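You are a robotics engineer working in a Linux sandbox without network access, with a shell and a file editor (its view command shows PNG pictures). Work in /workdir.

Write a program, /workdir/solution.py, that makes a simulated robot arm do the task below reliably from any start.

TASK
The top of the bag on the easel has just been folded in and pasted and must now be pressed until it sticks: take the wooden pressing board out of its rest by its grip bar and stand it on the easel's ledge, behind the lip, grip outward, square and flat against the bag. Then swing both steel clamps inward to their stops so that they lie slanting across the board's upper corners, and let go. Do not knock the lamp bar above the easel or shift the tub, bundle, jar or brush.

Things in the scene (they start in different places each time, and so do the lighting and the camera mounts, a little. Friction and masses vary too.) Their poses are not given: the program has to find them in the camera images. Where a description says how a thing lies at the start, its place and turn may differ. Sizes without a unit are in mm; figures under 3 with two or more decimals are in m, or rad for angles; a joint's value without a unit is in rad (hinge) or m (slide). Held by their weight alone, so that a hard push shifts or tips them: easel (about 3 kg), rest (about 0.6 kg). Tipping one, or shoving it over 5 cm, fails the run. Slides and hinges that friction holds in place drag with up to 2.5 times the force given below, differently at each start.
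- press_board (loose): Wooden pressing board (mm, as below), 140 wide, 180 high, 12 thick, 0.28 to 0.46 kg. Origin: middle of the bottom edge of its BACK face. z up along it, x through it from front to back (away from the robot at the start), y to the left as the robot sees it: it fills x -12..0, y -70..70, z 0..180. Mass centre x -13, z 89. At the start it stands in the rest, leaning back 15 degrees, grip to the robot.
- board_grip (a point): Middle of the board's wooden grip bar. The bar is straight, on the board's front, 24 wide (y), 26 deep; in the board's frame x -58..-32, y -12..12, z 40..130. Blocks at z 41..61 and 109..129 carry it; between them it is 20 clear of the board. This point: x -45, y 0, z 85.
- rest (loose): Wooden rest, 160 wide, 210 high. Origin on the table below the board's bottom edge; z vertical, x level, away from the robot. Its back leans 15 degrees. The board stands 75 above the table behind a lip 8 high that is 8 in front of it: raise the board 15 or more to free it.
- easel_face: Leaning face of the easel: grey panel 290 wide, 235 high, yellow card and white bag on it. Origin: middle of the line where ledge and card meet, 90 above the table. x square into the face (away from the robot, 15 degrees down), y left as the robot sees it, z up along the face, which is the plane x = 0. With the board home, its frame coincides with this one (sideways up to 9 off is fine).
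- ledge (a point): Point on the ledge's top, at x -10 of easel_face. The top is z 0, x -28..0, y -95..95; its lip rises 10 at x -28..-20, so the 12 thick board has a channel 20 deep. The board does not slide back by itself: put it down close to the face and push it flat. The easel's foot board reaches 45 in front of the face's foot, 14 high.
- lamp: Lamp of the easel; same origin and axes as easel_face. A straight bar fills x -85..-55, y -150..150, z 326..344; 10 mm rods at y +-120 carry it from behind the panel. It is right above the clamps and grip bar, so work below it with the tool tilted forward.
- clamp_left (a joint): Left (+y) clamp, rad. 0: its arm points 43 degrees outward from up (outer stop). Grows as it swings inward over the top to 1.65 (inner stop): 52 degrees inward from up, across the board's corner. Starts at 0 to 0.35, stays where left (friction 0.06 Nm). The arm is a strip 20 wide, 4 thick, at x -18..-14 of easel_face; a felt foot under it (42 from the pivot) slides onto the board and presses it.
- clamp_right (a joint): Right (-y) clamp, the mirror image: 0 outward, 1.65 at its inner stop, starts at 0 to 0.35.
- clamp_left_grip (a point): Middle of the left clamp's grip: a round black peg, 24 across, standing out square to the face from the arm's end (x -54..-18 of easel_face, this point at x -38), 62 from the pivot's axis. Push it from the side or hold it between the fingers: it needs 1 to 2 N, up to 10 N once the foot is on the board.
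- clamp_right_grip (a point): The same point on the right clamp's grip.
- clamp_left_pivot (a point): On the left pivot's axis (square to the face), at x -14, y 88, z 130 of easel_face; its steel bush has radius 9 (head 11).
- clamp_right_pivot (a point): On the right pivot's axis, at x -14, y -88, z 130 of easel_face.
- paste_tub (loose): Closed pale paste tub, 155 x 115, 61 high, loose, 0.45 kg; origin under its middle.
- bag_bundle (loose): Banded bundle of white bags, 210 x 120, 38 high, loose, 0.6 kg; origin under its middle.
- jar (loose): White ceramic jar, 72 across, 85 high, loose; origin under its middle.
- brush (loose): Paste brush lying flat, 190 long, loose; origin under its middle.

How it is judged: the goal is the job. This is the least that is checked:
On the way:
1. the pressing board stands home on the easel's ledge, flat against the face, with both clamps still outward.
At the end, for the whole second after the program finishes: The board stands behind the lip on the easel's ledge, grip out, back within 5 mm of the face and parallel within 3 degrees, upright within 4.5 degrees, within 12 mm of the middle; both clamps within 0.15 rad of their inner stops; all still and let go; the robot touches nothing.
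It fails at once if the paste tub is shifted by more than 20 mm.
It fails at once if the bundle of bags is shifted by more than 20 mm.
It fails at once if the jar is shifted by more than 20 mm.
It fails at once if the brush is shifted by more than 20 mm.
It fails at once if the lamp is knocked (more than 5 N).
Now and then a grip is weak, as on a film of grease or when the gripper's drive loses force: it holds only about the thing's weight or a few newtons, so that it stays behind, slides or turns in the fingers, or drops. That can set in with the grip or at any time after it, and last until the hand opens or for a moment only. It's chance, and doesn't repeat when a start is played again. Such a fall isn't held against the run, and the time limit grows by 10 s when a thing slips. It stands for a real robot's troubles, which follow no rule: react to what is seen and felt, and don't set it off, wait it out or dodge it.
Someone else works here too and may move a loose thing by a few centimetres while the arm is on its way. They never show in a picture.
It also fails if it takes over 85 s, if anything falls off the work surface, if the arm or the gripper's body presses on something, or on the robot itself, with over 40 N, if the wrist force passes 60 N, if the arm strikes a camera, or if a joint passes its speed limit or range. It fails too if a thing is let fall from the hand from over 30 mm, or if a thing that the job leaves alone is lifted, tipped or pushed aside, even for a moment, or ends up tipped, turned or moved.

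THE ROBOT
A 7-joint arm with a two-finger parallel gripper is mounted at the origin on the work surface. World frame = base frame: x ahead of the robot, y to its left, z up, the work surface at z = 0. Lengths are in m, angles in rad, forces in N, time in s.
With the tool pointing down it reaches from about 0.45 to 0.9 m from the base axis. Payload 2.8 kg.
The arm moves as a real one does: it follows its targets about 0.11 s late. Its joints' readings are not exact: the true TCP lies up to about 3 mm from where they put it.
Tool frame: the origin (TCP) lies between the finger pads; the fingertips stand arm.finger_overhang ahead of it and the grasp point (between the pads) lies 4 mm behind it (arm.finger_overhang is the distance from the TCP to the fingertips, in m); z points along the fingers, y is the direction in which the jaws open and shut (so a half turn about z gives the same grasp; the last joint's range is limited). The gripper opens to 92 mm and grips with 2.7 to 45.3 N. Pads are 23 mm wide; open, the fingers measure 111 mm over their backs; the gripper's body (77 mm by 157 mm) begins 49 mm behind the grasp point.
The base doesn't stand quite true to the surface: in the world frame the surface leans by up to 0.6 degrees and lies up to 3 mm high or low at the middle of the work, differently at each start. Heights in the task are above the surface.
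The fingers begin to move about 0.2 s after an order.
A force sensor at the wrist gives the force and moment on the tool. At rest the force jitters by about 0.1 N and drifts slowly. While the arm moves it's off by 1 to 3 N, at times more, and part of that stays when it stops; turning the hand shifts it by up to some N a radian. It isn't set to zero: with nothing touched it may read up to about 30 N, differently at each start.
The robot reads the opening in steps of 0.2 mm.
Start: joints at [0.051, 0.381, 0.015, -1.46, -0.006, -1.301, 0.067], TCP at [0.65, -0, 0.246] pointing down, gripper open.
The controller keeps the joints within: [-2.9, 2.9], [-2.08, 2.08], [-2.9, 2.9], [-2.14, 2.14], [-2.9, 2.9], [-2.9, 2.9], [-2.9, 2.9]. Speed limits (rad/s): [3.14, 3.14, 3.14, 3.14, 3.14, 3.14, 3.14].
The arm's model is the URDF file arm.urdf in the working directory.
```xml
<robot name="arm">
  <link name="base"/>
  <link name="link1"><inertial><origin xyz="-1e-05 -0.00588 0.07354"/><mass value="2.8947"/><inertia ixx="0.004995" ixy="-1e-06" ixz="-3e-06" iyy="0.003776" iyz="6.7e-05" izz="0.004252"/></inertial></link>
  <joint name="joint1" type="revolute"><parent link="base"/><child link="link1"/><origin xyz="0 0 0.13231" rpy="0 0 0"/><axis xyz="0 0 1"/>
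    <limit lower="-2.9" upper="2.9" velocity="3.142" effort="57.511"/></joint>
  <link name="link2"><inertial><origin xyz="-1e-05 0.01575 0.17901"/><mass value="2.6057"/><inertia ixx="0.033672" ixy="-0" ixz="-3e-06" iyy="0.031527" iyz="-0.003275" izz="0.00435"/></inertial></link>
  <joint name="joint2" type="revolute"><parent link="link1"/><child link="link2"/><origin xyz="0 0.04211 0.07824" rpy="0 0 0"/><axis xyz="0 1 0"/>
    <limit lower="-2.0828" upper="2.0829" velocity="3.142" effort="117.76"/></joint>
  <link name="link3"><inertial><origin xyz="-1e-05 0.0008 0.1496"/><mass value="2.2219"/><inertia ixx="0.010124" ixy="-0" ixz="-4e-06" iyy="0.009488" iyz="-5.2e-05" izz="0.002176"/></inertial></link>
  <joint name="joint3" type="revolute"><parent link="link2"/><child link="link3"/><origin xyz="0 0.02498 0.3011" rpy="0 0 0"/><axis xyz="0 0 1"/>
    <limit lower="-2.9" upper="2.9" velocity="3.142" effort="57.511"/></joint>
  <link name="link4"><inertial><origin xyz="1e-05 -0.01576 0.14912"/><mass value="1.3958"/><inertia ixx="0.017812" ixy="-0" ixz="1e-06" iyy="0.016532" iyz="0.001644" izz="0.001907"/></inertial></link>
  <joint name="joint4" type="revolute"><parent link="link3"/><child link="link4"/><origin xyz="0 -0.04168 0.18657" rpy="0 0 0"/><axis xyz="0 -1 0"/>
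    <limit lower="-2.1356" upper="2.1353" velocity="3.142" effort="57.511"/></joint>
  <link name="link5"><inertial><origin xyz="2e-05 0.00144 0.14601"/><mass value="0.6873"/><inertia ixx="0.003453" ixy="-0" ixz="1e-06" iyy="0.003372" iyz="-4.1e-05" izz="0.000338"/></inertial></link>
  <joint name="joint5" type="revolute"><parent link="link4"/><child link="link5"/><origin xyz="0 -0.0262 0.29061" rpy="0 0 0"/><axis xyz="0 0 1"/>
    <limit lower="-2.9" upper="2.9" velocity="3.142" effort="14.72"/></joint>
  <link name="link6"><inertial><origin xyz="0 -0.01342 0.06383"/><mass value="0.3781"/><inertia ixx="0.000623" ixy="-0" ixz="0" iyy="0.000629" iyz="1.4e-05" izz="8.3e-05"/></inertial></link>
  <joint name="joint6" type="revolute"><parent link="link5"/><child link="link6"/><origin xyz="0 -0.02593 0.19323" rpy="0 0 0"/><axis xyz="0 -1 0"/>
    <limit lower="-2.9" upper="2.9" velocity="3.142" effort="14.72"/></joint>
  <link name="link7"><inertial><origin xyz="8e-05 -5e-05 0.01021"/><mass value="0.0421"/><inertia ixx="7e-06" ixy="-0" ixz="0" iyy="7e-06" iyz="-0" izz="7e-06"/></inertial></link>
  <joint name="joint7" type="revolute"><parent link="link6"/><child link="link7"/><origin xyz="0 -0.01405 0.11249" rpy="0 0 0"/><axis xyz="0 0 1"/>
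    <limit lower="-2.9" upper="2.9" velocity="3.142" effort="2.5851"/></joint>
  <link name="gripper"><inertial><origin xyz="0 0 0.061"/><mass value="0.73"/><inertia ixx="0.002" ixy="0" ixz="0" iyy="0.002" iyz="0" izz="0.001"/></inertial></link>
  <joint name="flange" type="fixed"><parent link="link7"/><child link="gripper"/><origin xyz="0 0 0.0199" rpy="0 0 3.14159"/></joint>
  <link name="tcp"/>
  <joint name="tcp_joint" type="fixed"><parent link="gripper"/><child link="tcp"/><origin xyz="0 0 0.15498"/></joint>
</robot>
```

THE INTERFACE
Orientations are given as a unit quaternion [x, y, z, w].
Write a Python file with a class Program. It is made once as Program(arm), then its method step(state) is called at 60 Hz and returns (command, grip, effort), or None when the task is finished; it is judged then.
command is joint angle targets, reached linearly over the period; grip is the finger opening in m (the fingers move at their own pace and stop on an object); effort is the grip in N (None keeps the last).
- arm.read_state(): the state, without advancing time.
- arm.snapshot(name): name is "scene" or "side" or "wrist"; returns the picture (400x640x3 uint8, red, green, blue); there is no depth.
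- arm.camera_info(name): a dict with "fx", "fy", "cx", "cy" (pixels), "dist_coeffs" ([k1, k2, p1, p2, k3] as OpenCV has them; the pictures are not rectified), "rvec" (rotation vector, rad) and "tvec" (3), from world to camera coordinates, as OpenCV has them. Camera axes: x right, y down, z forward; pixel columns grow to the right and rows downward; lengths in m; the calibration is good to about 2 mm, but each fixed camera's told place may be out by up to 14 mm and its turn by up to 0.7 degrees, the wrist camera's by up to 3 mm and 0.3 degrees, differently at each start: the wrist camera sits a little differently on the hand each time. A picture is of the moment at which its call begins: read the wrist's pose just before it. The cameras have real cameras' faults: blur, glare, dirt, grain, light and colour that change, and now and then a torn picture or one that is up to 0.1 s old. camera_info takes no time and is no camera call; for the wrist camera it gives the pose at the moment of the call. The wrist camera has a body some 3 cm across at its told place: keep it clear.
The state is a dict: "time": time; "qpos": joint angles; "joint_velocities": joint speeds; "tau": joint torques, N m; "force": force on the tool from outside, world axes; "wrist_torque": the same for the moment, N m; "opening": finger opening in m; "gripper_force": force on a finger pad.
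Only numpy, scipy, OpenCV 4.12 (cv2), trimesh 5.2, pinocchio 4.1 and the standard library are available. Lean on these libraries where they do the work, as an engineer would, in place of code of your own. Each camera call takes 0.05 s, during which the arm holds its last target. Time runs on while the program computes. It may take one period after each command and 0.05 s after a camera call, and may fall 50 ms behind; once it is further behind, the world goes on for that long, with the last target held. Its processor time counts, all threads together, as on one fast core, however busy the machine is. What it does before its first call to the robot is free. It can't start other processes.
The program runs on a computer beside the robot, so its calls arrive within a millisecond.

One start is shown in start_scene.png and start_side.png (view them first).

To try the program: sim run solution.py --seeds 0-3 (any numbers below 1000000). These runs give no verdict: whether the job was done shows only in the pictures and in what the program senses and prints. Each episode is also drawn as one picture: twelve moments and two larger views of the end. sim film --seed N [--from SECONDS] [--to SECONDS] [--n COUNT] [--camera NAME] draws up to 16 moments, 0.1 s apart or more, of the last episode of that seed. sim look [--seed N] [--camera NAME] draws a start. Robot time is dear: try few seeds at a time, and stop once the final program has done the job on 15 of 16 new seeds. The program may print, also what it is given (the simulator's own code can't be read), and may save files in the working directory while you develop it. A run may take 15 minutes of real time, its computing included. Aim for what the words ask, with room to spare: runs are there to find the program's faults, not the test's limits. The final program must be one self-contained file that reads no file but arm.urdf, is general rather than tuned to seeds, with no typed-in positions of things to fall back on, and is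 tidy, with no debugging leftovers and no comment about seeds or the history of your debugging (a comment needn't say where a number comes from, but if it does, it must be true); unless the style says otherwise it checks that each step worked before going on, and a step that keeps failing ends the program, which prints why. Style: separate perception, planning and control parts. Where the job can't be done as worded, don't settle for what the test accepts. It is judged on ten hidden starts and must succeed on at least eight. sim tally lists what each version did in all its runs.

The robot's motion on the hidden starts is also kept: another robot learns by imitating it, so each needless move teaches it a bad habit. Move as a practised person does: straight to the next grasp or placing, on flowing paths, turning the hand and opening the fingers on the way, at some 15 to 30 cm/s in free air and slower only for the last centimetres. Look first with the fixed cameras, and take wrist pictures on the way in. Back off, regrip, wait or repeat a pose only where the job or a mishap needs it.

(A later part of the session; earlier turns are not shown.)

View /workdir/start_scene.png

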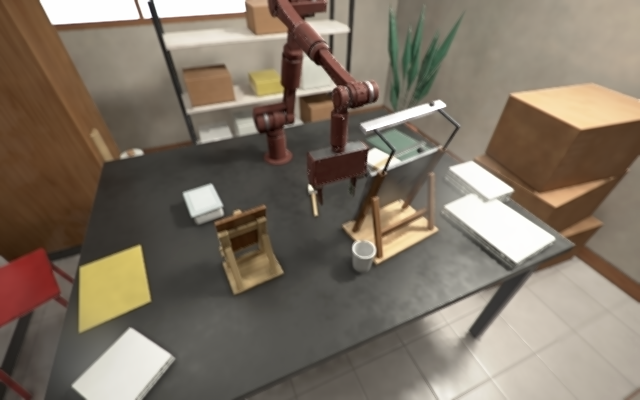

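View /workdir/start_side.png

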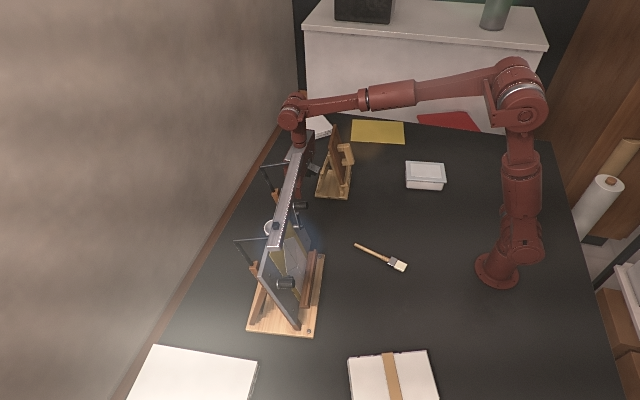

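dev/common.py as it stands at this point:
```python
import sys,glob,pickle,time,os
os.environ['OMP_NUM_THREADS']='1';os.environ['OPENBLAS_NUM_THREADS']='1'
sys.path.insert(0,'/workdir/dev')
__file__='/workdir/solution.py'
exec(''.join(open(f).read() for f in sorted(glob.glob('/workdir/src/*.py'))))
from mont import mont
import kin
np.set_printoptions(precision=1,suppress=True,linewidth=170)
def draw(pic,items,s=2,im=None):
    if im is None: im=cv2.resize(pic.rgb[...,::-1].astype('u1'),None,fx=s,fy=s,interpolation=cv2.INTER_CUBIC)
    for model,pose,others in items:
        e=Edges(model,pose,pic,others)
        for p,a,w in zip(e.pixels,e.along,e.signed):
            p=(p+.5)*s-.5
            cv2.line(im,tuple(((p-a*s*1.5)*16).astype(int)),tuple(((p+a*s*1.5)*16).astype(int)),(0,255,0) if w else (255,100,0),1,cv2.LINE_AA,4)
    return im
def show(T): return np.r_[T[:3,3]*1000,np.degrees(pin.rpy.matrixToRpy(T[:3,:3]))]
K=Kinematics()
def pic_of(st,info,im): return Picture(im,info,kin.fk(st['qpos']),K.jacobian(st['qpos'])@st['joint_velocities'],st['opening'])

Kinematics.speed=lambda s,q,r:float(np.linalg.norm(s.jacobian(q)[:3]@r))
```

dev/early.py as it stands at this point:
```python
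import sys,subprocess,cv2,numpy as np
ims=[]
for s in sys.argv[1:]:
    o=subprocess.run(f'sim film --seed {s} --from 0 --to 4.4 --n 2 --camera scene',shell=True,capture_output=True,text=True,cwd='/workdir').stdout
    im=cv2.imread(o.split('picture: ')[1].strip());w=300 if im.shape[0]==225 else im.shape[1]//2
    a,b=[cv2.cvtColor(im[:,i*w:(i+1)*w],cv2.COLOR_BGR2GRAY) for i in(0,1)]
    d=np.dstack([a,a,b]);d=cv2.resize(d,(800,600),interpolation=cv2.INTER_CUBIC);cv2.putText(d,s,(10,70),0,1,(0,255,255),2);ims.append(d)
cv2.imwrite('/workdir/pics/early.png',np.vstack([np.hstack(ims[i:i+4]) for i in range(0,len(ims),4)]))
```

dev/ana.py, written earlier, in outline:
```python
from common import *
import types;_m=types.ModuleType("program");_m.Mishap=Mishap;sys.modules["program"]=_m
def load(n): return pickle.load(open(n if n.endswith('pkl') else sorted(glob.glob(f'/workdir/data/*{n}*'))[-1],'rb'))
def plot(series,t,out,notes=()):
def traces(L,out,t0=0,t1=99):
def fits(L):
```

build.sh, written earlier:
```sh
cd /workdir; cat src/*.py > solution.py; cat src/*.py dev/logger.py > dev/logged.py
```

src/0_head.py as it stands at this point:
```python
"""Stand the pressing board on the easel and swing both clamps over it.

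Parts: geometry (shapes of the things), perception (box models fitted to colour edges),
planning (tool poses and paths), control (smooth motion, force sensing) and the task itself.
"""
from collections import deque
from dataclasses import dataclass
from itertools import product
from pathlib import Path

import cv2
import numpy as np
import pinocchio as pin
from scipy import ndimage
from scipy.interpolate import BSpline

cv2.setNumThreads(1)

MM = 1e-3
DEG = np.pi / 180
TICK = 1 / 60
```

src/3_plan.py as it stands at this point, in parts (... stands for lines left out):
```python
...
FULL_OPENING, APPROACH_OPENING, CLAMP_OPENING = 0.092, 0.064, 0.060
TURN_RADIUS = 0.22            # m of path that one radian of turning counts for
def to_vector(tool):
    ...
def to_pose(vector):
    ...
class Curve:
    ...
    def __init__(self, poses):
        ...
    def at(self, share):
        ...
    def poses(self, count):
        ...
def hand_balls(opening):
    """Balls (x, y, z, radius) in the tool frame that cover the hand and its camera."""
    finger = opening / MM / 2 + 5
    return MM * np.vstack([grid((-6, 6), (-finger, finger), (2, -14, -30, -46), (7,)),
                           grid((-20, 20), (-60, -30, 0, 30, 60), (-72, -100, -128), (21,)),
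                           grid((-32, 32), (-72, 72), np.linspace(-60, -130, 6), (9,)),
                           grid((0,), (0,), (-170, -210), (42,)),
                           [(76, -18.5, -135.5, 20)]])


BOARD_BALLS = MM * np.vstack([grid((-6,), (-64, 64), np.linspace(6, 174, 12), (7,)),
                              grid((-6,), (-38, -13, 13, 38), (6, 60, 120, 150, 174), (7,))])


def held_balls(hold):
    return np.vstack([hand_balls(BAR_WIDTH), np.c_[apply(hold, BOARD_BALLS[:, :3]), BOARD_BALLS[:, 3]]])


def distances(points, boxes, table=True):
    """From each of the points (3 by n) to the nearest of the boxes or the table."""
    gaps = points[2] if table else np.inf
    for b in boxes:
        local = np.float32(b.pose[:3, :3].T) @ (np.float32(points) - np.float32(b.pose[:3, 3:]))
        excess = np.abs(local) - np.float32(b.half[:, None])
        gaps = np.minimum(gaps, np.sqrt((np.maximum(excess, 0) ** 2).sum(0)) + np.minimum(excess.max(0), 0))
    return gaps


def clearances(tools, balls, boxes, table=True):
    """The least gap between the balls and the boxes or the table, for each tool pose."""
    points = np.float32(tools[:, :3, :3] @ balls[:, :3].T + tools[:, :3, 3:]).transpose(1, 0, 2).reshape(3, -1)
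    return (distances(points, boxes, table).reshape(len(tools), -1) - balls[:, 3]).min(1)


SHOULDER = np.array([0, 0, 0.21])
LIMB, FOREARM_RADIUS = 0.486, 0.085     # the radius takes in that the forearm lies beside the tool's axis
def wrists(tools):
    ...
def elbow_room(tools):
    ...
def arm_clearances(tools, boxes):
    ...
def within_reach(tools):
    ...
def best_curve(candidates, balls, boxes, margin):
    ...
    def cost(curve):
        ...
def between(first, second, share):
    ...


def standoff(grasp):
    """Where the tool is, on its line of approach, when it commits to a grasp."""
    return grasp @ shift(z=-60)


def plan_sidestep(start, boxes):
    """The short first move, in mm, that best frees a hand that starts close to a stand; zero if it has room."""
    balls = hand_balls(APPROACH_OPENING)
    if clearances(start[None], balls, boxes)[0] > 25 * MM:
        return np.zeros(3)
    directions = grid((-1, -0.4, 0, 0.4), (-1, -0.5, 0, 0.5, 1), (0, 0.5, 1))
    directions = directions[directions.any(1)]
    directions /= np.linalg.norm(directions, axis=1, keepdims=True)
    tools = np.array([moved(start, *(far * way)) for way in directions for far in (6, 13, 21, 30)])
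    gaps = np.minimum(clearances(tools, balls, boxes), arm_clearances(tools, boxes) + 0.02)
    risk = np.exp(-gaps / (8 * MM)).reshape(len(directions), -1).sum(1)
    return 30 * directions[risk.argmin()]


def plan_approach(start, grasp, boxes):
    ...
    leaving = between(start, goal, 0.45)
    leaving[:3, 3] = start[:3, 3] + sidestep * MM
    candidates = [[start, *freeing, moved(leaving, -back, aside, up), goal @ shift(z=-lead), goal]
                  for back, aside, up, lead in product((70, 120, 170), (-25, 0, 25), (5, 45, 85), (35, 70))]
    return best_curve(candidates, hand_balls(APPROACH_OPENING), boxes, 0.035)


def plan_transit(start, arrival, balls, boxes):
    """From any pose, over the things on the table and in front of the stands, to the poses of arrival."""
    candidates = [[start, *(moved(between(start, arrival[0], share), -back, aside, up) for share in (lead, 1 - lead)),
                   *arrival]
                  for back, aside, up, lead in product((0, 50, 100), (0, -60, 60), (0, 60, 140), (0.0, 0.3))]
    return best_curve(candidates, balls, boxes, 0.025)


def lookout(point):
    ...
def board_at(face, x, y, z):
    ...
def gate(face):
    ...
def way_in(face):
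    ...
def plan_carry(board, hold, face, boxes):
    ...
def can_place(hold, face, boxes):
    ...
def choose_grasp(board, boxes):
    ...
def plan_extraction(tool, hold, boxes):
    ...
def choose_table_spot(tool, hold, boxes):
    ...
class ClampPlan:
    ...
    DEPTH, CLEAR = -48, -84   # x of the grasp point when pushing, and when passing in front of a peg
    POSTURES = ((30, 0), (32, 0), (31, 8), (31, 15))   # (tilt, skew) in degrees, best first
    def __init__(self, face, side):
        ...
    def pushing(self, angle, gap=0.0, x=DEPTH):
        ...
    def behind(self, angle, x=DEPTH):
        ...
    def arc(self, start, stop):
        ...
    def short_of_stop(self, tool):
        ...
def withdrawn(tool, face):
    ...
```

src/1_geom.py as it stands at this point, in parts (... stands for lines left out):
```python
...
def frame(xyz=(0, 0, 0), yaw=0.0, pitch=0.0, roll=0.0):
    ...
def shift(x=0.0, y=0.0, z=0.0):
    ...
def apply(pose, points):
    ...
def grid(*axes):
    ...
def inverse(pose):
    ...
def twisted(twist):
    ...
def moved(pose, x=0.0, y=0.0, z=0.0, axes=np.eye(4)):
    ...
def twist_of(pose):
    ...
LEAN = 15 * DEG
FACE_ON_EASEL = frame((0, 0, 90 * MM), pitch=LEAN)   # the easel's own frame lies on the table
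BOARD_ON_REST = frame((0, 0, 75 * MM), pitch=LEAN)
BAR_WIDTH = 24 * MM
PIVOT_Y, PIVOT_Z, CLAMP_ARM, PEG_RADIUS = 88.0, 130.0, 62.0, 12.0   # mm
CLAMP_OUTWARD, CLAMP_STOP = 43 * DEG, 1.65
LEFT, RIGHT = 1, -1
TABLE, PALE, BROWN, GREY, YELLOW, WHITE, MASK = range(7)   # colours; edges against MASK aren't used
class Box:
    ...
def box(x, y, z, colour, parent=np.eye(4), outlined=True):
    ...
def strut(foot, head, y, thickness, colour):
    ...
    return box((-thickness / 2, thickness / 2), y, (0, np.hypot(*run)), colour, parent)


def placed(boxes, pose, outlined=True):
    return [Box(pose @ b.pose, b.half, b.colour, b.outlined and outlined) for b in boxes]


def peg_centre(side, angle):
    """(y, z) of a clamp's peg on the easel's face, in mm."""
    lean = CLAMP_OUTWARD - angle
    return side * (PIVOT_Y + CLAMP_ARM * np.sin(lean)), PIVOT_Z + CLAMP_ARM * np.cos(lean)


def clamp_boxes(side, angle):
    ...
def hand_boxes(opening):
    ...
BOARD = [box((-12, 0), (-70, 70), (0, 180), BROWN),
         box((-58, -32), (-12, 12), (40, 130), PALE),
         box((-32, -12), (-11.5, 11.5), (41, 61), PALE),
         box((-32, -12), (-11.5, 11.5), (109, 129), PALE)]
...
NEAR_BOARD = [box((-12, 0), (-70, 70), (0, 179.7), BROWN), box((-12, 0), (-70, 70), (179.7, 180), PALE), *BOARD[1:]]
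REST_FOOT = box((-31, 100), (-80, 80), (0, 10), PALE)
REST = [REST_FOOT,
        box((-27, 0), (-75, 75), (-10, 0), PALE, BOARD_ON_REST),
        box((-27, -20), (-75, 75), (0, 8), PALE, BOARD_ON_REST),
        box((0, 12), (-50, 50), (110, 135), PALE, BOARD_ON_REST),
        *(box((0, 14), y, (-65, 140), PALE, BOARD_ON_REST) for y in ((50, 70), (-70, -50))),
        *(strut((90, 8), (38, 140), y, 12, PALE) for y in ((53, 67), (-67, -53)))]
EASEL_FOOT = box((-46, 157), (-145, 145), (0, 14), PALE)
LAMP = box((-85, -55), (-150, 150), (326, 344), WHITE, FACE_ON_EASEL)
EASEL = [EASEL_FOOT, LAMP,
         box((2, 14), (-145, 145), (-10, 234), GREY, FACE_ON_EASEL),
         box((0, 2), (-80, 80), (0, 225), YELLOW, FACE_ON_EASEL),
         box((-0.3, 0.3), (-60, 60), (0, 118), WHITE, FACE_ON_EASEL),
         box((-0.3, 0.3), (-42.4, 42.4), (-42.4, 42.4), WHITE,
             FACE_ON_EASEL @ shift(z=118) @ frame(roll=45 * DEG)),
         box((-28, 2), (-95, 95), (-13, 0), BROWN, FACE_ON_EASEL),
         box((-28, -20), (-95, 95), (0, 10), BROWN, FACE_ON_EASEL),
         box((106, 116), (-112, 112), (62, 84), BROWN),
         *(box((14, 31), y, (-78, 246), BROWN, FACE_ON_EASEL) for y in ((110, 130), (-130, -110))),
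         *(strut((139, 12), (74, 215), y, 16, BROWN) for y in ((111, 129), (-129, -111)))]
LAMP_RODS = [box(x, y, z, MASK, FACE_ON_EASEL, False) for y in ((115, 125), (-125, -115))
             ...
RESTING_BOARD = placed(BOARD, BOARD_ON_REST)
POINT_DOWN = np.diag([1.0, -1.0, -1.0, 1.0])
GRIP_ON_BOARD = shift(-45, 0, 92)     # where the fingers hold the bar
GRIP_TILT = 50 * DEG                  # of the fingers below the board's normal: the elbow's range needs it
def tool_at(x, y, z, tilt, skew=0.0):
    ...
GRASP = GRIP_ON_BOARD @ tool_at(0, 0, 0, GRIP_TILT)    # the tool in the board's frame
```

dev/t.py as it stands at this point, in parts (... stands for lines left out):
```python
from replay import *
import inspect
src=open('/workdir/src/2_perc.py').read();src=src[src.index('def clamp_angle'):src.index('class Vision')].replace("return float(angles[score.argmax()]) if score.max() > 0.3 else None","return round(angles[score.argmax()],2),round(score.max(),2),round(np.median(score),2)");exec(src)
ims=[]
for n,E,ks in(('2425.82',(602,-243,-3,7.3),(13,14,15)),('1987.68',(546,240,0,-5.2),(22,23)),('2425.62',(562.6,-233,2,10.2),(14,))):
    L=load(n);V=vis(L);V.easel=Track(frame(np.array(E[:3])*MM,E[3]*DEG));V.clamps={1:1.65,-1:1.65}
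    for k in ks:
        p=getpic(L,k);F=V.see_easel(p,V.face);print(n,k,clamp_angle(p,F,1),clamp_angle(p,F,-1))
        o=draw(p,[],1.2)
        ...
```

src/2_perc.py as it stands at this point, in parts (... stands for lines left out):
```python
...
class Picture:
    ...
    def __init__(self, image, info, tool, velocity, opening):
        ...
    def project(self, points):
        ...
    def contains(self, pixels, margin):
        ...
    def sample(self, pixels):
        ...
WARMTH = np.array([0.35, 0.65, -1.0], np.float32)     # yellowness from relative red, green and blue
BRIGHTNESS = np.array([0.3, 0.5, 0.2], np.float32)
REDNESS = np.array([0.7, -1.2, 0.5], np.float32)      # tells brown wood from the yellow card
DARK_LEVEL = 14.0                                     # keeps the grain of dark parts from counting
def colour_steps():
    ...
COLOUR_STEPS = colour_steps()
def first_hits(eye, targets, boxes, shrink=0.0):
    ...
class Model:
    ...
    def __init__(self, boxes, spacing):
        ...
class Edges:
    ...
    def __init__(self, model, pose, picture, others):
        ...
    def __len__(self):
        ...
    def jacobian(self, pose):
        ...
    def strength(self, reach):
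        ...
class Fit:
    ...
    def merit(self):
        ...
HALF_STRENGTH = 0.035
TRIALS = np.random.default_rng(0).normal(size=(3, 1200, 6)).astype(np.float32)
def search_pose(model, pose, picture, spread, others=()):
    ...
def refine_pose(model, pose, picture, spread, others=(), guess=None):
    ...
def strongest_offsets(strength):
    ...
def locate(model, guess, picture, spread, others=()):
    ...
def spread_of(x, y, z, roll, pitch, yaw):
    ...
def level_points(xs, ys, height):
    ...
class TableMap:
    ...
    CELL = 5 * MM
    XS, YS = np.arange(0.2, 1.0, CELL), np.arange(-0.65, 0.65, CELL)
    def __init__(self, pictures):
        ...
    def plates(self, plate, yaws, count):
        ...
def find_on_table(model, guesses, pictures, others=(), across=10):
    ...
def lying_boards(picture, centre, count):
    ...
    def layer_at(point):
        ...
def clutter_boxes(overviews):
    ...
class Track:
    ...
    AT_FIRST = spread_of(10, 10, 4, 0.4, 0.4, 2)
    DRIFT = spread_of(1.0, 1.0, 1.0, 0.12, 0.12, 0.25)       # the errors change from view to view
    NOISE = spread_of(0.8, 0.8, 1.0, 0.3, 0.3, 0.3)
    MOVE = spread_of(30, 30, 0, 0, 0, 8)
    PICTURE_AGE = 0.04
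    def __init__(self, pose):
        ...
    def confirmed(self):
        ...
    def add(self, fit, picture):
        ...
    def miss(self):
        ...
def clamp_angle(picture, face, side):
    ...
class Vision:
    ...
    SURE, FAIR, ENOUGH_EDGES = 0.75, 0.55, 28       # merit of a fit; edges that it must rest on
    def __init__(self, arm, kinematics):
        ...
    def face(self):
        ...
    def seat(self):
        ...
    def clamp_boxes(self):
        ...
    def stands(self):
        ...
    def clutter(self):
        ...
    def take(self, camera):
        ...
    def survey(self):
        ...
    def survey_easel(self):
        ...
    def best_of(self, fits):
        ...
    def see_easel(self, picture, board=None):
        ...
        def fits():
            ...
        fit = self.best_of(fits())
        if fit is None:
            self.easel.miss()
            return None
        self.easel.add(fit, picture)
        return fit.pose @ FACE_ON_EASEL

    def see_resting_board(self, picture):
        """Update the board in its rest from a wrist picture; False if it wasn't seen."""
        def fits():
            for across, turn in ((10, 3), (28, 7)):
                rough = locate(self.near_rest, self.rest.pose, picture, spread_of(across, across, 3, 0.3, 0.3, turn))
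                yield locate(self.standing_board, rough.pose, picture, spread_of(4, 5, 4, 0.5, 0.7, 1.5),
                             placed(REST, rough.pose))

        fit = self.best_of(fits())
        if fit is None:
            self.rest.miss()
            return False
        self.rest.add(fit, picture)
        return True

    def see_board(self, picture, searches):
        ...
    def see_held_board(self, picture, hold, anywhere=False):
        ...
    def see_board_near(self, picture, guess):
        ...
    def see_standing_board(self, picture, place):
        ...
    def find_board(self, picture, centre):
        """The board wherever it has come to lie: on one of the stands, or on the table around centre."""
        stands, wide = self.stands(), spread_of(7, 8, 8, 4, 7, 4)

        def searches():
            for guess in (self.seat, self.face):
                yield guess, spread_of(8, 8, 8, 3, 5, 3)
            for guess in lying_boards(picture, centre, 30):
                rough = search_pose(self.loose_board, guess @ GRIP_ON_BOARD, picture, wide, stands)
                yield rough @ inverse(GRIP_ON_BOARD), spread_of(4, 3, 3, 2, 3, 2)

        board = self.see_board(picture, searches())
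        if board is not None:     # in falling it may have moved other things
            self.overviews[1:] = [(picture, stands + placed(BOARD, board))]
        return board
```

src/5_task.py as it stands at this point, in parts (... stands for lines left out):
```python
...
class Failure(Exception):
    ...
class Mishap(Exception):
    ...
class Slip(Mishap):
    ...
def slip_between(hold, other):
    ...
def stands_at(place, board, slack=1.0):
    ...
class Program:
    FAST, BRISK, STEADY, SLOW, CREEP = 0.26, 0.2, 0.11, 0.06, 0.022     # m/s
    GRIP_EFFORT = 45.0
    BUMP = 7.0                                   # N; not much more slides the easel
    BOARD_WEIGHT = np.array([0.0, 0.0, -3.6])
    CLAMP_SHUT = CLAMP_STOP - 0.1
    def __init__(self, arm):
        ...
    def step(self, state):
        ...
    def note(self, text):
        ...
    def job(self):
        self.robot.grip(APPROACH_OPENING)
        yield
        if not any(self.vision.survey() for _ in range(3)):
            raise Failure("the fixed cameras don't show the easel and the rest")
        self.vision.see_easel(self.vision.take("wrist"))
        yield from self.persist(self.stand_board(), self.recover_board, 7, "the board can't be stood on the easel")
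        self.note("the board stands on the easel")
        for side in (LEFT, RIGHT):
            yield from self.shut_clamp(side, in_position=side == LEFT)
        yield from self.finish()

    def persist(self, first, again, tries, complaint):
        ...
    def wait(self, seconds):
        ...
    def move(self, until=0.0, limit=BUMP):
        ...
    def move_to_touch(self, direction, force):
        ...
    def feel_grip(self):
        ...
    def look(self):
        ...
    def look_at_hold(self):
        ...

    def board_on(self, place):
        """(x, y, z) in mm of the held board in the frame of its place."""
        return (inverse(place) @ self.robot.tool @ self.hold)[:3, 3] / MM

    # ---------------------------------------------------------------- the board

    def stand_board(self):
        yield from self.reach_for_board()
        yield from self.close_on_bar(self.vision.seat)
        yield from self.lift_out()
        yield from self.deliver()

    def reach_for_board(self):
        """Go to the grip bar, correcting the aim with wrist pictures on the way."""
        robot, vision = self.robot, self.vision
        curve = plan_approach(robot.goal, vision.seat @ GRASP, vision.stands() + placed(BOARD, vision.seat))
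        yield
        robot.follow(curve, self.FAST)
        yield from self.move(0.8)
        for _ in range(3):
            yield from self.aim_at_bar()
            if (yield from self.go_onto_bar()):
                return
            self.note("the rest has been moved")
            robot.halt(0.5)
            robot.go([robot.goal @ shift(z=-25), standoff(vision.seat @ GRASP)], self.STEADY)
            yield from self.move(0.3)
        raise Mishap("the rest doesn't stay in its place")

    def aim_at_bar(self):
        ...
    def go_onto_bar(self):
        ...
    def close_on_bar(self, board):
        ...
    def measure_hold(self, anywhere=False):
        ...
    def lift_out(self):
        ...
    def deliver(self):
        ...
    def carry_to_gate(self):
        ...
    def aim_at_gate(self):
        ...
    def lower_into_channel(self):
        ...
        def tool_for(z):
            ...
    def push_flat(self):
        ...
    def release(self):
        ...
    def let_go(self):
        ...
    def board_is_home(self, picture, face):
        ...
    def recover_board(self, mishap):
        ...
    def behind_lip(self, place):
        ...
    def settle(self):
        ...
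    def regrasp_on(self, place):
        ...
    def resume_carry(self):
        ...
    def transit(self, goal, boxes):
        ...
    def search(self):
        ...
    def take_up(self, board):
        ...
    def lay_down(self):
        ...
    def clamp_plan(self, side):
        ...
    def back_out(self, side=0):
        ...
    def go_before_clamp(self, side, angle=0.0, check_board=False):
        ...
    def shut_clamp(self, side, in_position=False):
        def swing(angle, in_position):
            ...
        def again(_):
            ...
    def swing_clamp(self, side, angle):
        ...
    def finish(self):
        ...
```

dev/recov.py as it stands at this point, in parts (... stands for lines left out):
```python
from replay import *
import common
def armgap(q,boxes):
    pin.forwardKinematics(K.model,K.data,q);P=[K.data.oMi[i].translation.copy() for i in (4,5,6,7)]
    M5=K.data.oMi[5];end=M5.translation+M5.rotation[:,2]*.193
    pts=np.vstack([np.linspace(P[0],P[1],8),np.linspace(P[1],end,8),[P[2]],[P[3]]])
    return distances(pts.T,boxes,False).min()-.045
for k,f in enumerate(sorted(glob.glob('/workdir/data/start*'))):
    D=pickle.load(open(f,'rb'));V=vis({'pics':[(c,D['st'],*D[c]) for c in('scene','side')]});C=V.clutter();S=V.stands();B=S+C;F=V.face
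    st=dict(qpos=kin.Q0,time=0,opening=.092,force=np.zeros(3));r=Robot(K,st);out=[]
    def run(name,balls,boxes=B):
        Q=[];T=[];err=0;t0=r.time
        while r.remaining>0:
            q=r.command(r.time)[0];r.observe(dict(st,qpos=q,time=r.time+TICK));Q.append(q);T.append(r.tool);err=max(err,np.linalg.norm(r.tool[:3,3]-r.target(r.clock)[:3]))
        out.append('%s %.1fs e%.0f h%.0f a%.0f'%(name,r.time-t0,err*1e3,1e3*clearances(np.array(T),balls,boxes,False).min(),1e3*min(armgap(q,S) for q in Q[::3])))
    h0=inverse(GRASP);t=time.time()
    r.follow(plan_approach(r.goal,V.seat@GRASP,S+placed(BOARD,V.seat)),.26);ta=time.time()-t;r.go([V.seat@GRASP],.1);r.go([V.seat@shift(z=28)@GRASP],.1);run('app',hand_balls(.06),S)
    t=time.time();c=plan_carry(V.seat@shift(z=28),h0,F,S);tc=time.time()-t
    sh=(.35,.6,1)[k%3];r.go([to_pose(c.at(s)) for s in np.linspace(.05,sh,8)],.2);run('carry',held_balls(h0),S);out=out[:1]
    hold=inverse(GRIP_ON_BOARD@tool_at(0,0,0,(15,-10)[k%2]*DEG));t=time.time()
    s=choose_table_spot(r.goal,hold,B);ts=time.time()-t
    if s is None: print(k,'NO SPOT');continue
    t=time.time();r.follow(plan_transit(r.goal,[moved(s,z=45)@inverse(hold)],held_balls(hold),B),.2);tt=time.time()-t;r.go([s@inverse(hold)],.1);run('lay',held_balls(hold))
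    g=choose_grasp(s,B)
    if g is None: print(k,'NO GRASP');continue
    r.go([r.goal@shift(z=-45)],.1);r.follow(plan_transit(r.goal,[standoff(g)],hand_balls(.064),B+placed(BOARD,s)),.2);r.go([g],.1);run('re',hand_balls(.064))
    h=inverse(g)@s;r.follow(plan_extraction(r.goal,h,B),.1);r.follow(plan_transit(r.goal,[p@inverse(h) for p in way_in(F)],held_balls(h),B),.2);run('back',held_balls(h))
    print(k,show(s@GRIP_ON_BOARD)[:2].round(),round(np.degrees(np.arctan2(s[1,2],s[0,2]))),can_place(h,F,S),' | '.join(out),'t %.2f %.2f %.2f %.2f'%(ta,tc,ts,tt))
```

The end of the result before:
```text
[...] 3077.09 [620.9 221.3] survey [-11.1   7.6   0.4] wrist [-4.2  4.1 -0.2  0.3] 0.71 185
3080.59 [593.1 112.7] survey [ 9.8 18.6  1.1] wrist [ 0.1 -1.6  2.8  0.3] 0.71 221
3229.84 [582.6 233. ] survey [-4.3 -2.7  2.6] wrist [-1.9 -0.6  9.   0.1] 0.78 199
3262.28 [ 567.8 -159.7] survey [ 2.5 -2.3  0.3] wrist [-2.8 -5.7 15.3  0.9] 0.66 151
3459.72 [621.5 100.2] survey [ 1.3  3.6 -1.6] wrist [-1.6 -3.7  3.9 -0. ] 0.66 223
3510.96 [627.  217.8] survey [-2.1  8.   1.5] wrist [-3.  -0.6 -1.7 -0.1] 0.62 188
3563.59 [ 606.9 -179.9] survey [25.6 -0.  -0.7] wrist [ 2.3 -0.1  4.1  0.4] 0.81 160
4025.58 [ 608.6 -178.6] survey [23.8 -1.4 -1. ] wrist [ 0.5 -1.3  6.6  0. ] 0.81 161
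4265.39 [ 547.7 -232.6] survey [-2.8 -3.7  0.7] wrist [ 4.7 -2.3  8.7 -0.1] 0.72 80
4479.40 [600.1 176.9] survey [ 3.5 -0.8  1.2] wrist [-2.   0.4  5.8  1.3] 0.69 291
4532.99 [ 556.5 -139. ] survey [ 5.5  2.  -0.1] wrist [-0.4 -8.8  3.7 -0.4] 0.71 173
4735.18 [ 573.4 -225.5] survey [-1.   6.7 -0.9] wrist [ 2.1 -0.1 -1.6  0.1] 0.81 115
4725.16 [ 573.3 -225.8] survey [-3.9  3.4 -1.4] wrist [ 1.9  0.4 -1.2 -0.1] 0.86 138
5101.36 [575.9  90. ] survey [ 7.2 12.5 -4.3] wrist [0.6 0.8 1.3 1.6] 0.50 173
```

```bash
cd /workdir && python3 - <<'E'
p='src/0_head.py';s=open(p).read()
s=s.replace("from scipy import ndimage\n","from scipy import ndimage, sparse, spatial\n").replace("from scipy.interpolate import BSpline\n","from scipy.interpolate import BSpline\nfrom scipy.sparse.csgraph import dijkstra\n").replace("ndimage, sparse, spatial","ndimage, spatial")
open(p,'w').write(s)

p='src/3_plan.py';s=open(p).read()
dist=s[s.index("def distances("):s.index("def clearances(")]
s=s.replace(dist,"")
old=s[s.index("    return MM * np.vstack([grid((-6, 6), (-finger"):s.index("BOARD_BALLS =")]
s=s.replace(old,'''    return MM * np.vstack([grid((-6, 6), (-finger, finger), (2, -14, -30, -46), (7,)),
                           grid((0,), (-56, -28, 0, 28, 56), (-76, -104, -132), (27,)),
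                           grid((-16, 16), (-72, -36, 36, 72), (-60, -148), (9,)),
                           grid((-16, 16), (-72, 72), (-82, -104, -126), (9,)),
                           grid((0,), (0,), (-175, -210), (32,)),
                           [(76, -18.5, -135.5, 20)]])


def hand_solids(opening):
    """Body, fingers, camera and last link as boxes of their true size in the tool frame."""
    gap = opening / MM / 2
    return [box((-22, 22), (-78.5, 78.5), (-155, -53), MASK),
            *(box((-12, 12), (side * gap, side * (gap + 11)), (-53, 8), MASK) for side in (LEFT, RIGHT)),
            box((60, 92), (-35, -2), (-152, -119), MASK),
            box((-24, 24), (-24, 24), (-260, -155), MASK)]


''')
old=s[s.index("def plan_sidestep"):s.index("def plan_transit")]
new='''def sliding_gaps(parts, boxes, shifts):
    """The least gap between the parts and the boxes, by separating axes, for each shift of the parts."""
    gaps = np.full(len(shifts), np.inf)
    for part, other in product(parts, boxes):
        mine, its = part.pose[:3, :3].T, other.pose[:3, :3].T
        axes = np.vstack([mine, its, np.cross(mine[:, None], its).reshape(9, 3)])
        lengths = np.linalg.norm(axes, axis=1, keepdims=True)
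        axes = (axes / np.maximum(lengths, 0.1))[lengths[:, 0] > 0.1]
        reach = np.abs(axes @ mine.T) @ part.half + np.abs(axes @ its.T) @ other.half
        apart = axes @ (shifts + part.pose[:3, 3] - other.pose[:3, 3]).T
        gaps = np.minimum(gaps, (np.abs(apart) - reach[:, None]).max(0))
    return gaps


def plan_way_out(start, lamp, solids, pegs):
    """Tool poses that take a hand which starts in a tight spot between the stands to where it has room.

    The cheapest way through a grid of shifts to the front of the stands, as far as it is tight."""
    hand = placed(hand_solids(APPROACH_OPENING), start)
    tall = [b for b in solids if b.pose[2, 3] + np.abs(b.pose[2, :3]) @ b.half > start[2, 3] - 0.04]

    def room(shifts):
        return np.min([sliding_gaps(hand, lamp, shifts) - 5 * MM, sliding_gaps(hand, tall, shifts),
                       sliding_gaps(hand, pegs, shifts) + 8 * MM], 0)

    if room(np.zeros((1, 3)))[0] > 25 * MM:
        return []
    shifts = MM * grid(np.arange(-128, 25, 8), np.arange(-72, 73, 8), np.arange(0, 61, 6))
    gaps, tree = room(shifts), spatial.KDTree(shifts)
    steps = tree.sparse_distance_matrix(tree, 13 * MM, output_type="coo_matrix")
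    toll = 1 + 40 * np.exp(-gaps / (5 * MM))
    steps.data *= (toll[steps.row] + toll[steps.col]) / 2
    costs, previous = dijkstra(steps, indices=tree.query(np.zeros(3))[1], return_predecessors=True)
    way = [np.where(shifts[:, 0] == shifts[0, 0], costs, np.inf).argmin()]
    while previous[way[0]] >= 0:
        way.insert(0, previous[way[0]])
    tight = max(np.flatnonzero(gaps[way] < 16 * MM), default=-1)
    return [frame(shifts[node]) @ start for node in way[1:tight + 3]] if tight >= 0 else []


def plan_approach(start, grasp, boxes):
    """Out from between the stands and round to the front of the grip bar."""
    goal = standoff(grasp)
    leaving = between(start, goal, 0.45)
    leaving[:3, 3] = start[:3, 3]
    candidates = [[start, moved(leaving, -back, aside, up), goal @ shift(z=-lead), goal]
                  for back, aside, up, lead in product((30, 70, 120, 170), (-25, 0, 25), (5, 45, 85), (35, 70))]
    return best_curve(candidates, hand_balls(APPROACH_OPENING), boxes, 0.035)


'''
s=s.replace(old,new)
open(p,'w').write(s)

p='src/1_geom.py';s=open(p).read()
s=s.replace("def peg_centre(",dist+"def peg_centre(",1)
open(p,'w').write(s)

p='src/2_perc.py';s=open(p).read()
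s=s.replace('''    def see_resting_board(self, picture):''','''    def see_rest(self, picture):
        """Update the rest from a wrist picture that may show it from above or behind."""
        fit = locate(self.near_rest, self.rest.pose, picture, spread_of(10, 10, 3, 0.3, 0.3, 3),
                     placed(EASEL, self.easel.pose))
        if fit.merit > 0.45:
            self.rest.add(fit, picture)

    def see_resting_board(self, picture):''')
old=s[s.index("        stands, wide = self.stands()"):s.index("        if board is not None:     # in falling")]
new='''        stands, wide = self.stands(), spread_of(7, 8, 8, 4, 7, 4)

        def on_table():
            for guess in lying_boards(picture, centre, 30):
                if distances(apply(guess, [0, 0, 90 * MM])[:, None], stands, table=False)[0] > 0:
                    rough = search_pose(self.loose_board, guess @ GRIP_ON_BOARD, picture, wide, stands)
                    yield rough @ inverse(GRIP_ON_BOARD), spread_of(4, 3, 3, 2, 3, 2)

        board = self.see_board(picture, [(place, spread_of(8, 8, 8, 3, 5, 3)) for place in (self.seat, self.face)])
        if board is None:
            board = self.see_board(picture, on_table())
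'''
s=s.replace(old,new)
open(p,'w').write(s)

p='src/5_task.py';s=open(p).read()
s=s.replace('''        self.vision.see_easel(self.vision.take("wrist"))
''','''        yield from self.persist(self.get_out(), self.get_out, 3, "the hand can't get out from between the stands")
''')
s=s.replace('''    def stand_board(self):
''','''    def get_out(self, mishap=None):
        """Look at the stands from the wrist and, if the hand is hemmed in by them, ease it out."""
        robot, vision = self.robot, self.vision
        if mishap:
            robot.go([moved(robot.goal, *(6 * robot.force / np.linalg.norm(robot.force)))], self.SLOW)
            yield from self.wait(robot.remaining + 0.15)
        picture = vision.take("wrist")
        vision.see_easel(picture)
        vision.see_rest(picture)
        easel, rest = vision.easel.pose, vision.rest.pose
        way = plan_way_out(robot.goal, placed([LAMP, *LAMP_RODS], easel),
                           placed(EASEL, easel) + placed(REST + RESTING_BOARD, rest), vision.clamp_boxes())
        self.approach = plan_approach(way[-1] if way else robot.goal, vision.seat @ GRASP,
                                      vision.stands() + placed(BOARD, vision.seat))
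        yield
        if way:
            robot.go(way, self.STEADY)
            yield from self.move(0.3, self.BUMP / 2)

    def stand_board(self):
''')
open(p,'w').write(s)
E
grep -n "def reach_for_board" -A12 src/5_task.py
```

```text
173:    def reach_for_board(self):
174-        """Go to the grip bar, correcting the aim with wrist pictures on the way."""
175-        robot, vision = self.robot, self.vision
176-        curve = plan_approach(robot.goal, vision.seat @ GRASP, vision.stands() + placed(BOARD, vision.seat))
177-        yield
178-        robot.follow(curve, self.FAST)
179-        yield from self.move(0.8)
180-        for _ in range(3):
181-            yield from self.aim_at_bar()
182-            if (yield from self.go_onto_bar()):
183-                return
184-            self.note("the rest has been moved")
185-            robot.halt(0.5)
```

```bash
cd /workdir && python3 - <<'E'
p='src/5_task.py';s=open(p).read()
s=s.replace('''        yield from self.persist(self.get_out(), self.get_out, 3, "the hand can't get out from between the stands")
        yield from self.persist(self.stand_board(), self.recover_board, 7, "the board can't be stood on the easel")
''','''        approach = yield from self.persist(self.get_out(), self.get_out, 3, "the hand is stuck between the stands")
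        yield from self.persist(self.stand_board(approach), self.recover_board, 7,
                                "the board can't be stood on the easel")
''')
s=s.replace('''"""Look at the stands from the wrist and, if the hand is hemmed in by them, ease it out."""''','''"""Look at the stands and ease the hand out if they hem it in; return the path on to the grip bar."""''')
s=s.replace('''        self.approach = plan_approach(way[-1] if way else robot.goal, vision.seat @ GRASP,
                                      vision.stands() + placed(BOARD, vision.seat))
''','''        approach = plan_approach(way[-1] if way else robot.goal, vision.seat @ GRASP,
                                 vision.stands() + placed(BOARD, vision.seat))
''')
s=s.replace('''            yield from self.move(0.3, self.BUMP / 2)
''','''            yield from self.move(0.3, 0.7 * self.BUMP)
        return approach
''')
s=s.replace('''    def stand_board(self):
        yield from self.reach_for_board()''','''    def stand_board(self, approach):
        yield from self.reach_for_board(approach)''')
s=s.replace("def reach_for_board(self):","def reach_for_board(self, approach):")
s=s.replace('''        curve = plan_approach(robot.goal, vision.seat @ GRASP, vision.stands() + placed(BOARD, vision.seat))
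        yield
        robot.follow(curve, self.FAST)
''','''        robot.follow(approach, self.FAST, 0.3)
''')
open(p,'w').write(s)
E
sh dev/build.sh; awk 'length>120{print FNR": "length}' solution.py; cd dev; cat > depart.py <<'E'
from common import *
def exact_clamps(F,a):
    o=[]
    for s in(1,-1):
        arm=shift(0,s*PIVOT_Y,PIVOT_Z)@frame(roll=-s*(CLAMP_OUTWARD-a));o+=[box((-54,-14),(-11,11),(51,73),MASK,arm),box((-26,0),(-10,10),(-10,70),MASK,arm)]
    return placed(o,F)
def shell(b,st=.007):
    ax=[np.linspace(-h,h,max(2,int(2*h/st)+1)) for h in b.half];P=grid(*ax)
    on=(np.abs(np.abs(P)-b.half)<1e-9).sum(1);P=apply(b.pose,P[(on>1)|((on>0)&(np.arange(len(P))%2==0))]);return np.c_[P,0*P[:,0]]
TRUE=np.vstack([shell(b) for b in hand_solids(.064)])
S=K.tool(kin.Q0);rng=np.random.default_rng(int(sys.argv[2]));out=[];N=int(sys.argv[1]);T=[];Z=np.zeros((1,3))
fixed=[((.5485,.215,.3),(.573,-.225,2)),((.590,-.190,-8.4),(.576,.090,-18))]
for it in range(30*N):
    if len(out)>=N:break
    s=rng.choice([-1,1]);e=(rng.uniform(.54,.66),s*rng.uniform(.155,.27),rng.uniform(-11,11));r=(rng.uniform(.545,.7),-s*rng.uniform(.085,.235),rng.uniform(-19,19))
    if it<2:e,r=fixed[it]
    if abs(e[1]-r[1])<.275:continue
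    E=frame((*e[:2],0),e[2]*DEG);R=frame((*r[:2],0),r[2]*DEG);F=E@FACE_ON_EASEL
    lampb=placed([LAMP]+LAMP_RODS,E);true=[b for b in placed(EASEL,E)+exact_clamps(F,rng.uniform(0,.35))+placed(REST+RESTING_BOARD,R) if b.pose[2,3]+np.abs(b.pose[2,:3])@b.half>.17]+lampb
    c0=sliding_gaps(placed(hand_solids(.092),S),true,Z)[0];n1,n2=rng.normal(size=(2,4))
    if it>1 and (c0<.001 or (c0>.02 and rng.random()<.6)):continue
    E2=E@frame((n1[0]*.002,n1[1]*.0025,n1[3]*.002),n1[2]*.5*DEG);R2=R@frame((n2[0]*.003,n2[1]*.004,.003+n2[3]*.003),n2[2]*.8*DEG);F2=E2@FACE_ON_EASEL
    cb=placed(clamp_boxes(1,.17)+clamp_boxes(-1,.17),F2);sol=placed(EASEL,E2)+placed(REST+RESTING_BOARD,R2);t=time.time()
    way=plan_way_out(S,placed([LAMP]+LAMP_RODS,E2),sol,cb)
    c=plan_approach(way[-1] if way else S,R2@BOARD_ON_REST@GRASP,sol+cb+placed(LAMP_RODS,E2));T.append(time.time()-t)
    st=dict(qpos=kin.Q0,time=0,opening=.064,force=np.zeros(3));rb=Robot(K,st)
    if way:rb.go(way,.11)
    rb.follow(c,.26,.3);dur=rb.end;v=to_vector(S);P=[]
    for k in range(int(dur*60)):
        v=v+(rb.target(k/60-.04)-v)*(1/60)/.07 if k/60>.04 else v
        if k%2==0:P.append(to_pose(v))
    P=np.array(P);cl=clearances(P,TRUE,true);lamp=clearances(P,TRUE,lampb)
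    out.append((cl[0]*1e3,cl.min()*1e3,lamp[0]*1e3,lamp.min()*1e3,len(way),dur,elbow_room(P).min()*1e3,*np.r_[e[:2]]*1e3,e[2],*np.r_[r[:2]]*1e3,r[2]))
    if it<2:print(out[-1][:6],((np.array(way)[:,:3,3]-S[:3,3])*1e3).round().astype(int).T.tolist() if way else '')
o=np.array(out);print('hit',(o[:,1]<0).sum(),'closer than min(c0-2,6)',(o[:,1]<np.minimum(o[:,0]-2,6)).sum(),'lamp<min(l0-2,8)',(o[:,3]<np.minimum(o[:,2]-2,8)).sum(),'way',(o[:,4]>0).mean(),np.percentile(o[:,4],[50,90,100]),'dur',np.percentile(o[:,5],[5,50,95]),'room',o[:,6].min(),'t %.2f %.2f'%(np.mean(T),np.max(T)))
print(o[np.argsort(o[:,1]-np.minimum(o[:,0],10))[:8]])
E
timeout 900 python3 depart.py 300 0
```

```text
(np.float64(4.9084750935435295), np.float64(4.9084750935435295), np.float64(12.400300242006779), np.float64(12.400300242006779), 3, np.float64(1.832401360762549)) [[8, 16, 16], [-8, -16, -24], [0, 0, 0]]
(np.float64(-5.6125749833881855), np.float64(-5.8511910028755665), np.float64(12.443001382052898), np.float64(12.443001382052898), 9, np.float64(2.2155349848801738)) [[-8, -16, -16, -16, -8, 0, 0, 8, 16], [0, 8, 16, 24, 32, 40, 48, 56, 64], [0, 0, 0, 0, 0, 0, 0, 0, 6]]
hit 1 closer than min(c0-2,6) 0 lamp<min(l0-2,8) 0 way 0.69 [2. 4. 9.] dur [1.1 1.5 1.8] room 1.1048264918764317 t 0.20 0.25
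[[   9.3    8.5   17.9   17.8    4.     1.6   56.2  633.7  200.1    0.7  591.6 -173.1   -7.9]
 [   6.5    5.8   16.2   16.2    7.     1.8   53.8  627.9 -208.3    3.   588.6   87.5  -17.9]
 [   8.4    7.7   17.8   17.8    9.     1.9   50.6  626.   203.6    3.5  584.1 -131.4    5.4]
 [   6.1    5.5   17.2   17.2    3.     1.6   93.   649.4 -188.6   -9.8  616.9  228.8    8.9]
 [   9.2    8.6   19.3   19.3    3.     1.2   95.6  636.9  205.6    5.4  655.6  -89.1    8.4]
 [   9.5    8.9   17.8   17.8    4.     1.7   91.2  625.5  204.5    7.1  600.3 -182.3   15.5]
 [   7.1    6.6   18.1   18.1    3.     1.6   65.5  655.8 -191.1   -6.7  579.6  150.4  -15.1]
 [   6.9    6.4   17.7   17.7    4.     1.6  121.4  638.7 -200.    -0.7  672.7  187.1   12.8]]
```

```bash
cd /workdir && sim run dev/logged.py --seeds 302 | grep -v drawn; sim tally | tail -2; timeout 100 python3 dev/early.py 302; cd dev && timeout 100 python3 - <<'E'
from ana import *
import os
L=load(max(glob.glob('/workdir/data/run*'),key=os.path.getmtime));traces(L,'/workdir/pics/a.png',0,9)
for k,n,g,p,s,c,sg in L['fits']:
    if L['pics'][k][0]=='wrist' and L['pics'][k][1]['time']<7 and n in('near_easel','standing_board','near_rest') and s>.45:print(k,'%.2f'%L['pics'][k][1]['time'],n,show(p),'%.2f %d'%(s,c))
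E
```

View /workdir/pics/a.png

```text
seed 302: ran (19.99 s, 0.53 s of it while the program computed)
  peaks (forces smoothed over 0.04 s; joint_speed as a share of its limit): {'wrist_N': 12.0, 'joint_speed': 0.41}; upsets: ['easel was moved 35 mm at 6.6 s']
  printed:
      3.8 s  the grip has gone weak
           push_flat True [ 3.  -0.3 -1.9  0.  -1.7 -0.1]
           board_is_home True [-0.9 -0.3 -0.2 -0.   0.3 -0.2]
     11.2 s  the board stands on the easel
          angle 1 1.6
     13.8 s  the left clamp is at its stop
          angle -1 1.6
     17.8 s  the right clamp is at its stop
           board_is_home True [ 1.1 -0.8 -1.2  0.  -0.4 -0.1]
          angle 1 1.66
          angle -1 1.64
     18.6 s  done
    /workdir/data/run_1799235513.47.pkl
1 run
version 21, dev/logged.py: 1 runs, on seeds 302; peak wrist force 12 N, highest fall 0 mm, largest shift of a thing to be left alone 0 mm
The program as it stands hasn't run.
2 0.45 near_easel [ 589.  -192.9   -0.3   -0.    -0.4   -9. ] 0.64 200
2 0.45 near_easel [ 588.6 -195.1    0.4   -0.5   -0.4   -8.9] 0.64 200
2 0.45 near_easel [ 588.7 -194.9   -0.6   -0.2   -0.4   -8.8] 0.67 201
2 0.45 near_easel [ 588.8 -193.9   -0.    -0.3   -0.4   -9. ] 0.65 201
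2 0.45 near_rest [577.1  90.9   0.5   0.1  -0.1 -16.3] 0.47 172
3 2.12 near_rest [575.3  95.1   2.6   0.2  -0.3 -18.5] 0.59 149
3 2.12 standing_board [568.1  95.6   4.2   0.2  -1.3 -18.8] 0.63 62
3 2.12 near_rest [575.7  96.1   3.1   0.1  -0.3 -18.7] 0.61 148
3 2.12 standing_board [568.3  95.    5.5   0.3  -1.3 -18.9] 0.60 61
4 2.52 near_rest [575.5  90.9  -1.1   0.1   0.  -16.8] 0.78 120
4 2.52 standing_board [575.3  90.4  -2.6   0.1   0.2 -16.9] 0.83 106
5 2.74 near_rest [576.3  90.8  -2.6   0.1   0.  -17.2] 0.77 161
5 2.74 standing_board [576.3  90.6  -2.8  -0.    0.  -17.3] 0.82 140
6 2.96 near_rest [579.6  89.8 -11.1   0.1   0.2 -16.8] 0.79 166
6 2.96 standing_board [580.3  89.9 -12.2   0.1   0.1 -17.2] 0.83 155
12 5.94 near_easel [ 590.5 -197.     2.9    0.2   -0.5   -7.4] 0.76 43
12 5.94 near_easel [ 590.5 -196.4    0.5   -0.1   -0.2   -4.5] 0.63 46
12 5.94 near_easel [ 589.9 -195.4    0.5    0.5    0.1   -5.5] 0.59 45
13 6.39 near_easel [ 588.9 -198.6    2.     0.1   -0.3   -8.7] 0.78 46
13 6.39 near_easel [ 588.9 -199.8    0.8   -0.1   -0.1   -8.8] 0.78 46
13 6.39 near_easel [ 588.9 -198.8    2.7    0.2   -0.2   -8.8] 0.84 44
13 6.39 near_easel [ 589.3 -199.8    1.    -0.1   -0.2   -8.9] 0.72 46
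14 6.94 near_easel [ 591.2 -193.7    0.8   -0.    -0.3  -10.1] 0.48 44
14 6.94 near_easel [ 560.7 -206.2    1.4    0.2   -0.3  -12.3] 0.52 97
14 6.94 near_easel [ 596.3 -199.3    0.6   -0.1   -0.4   -7.8] 0.60 41
14 6.94 near_easel [ 590.6 -193.7    1.1   -0.1   -0.5  -10.4] 0.55 44
```

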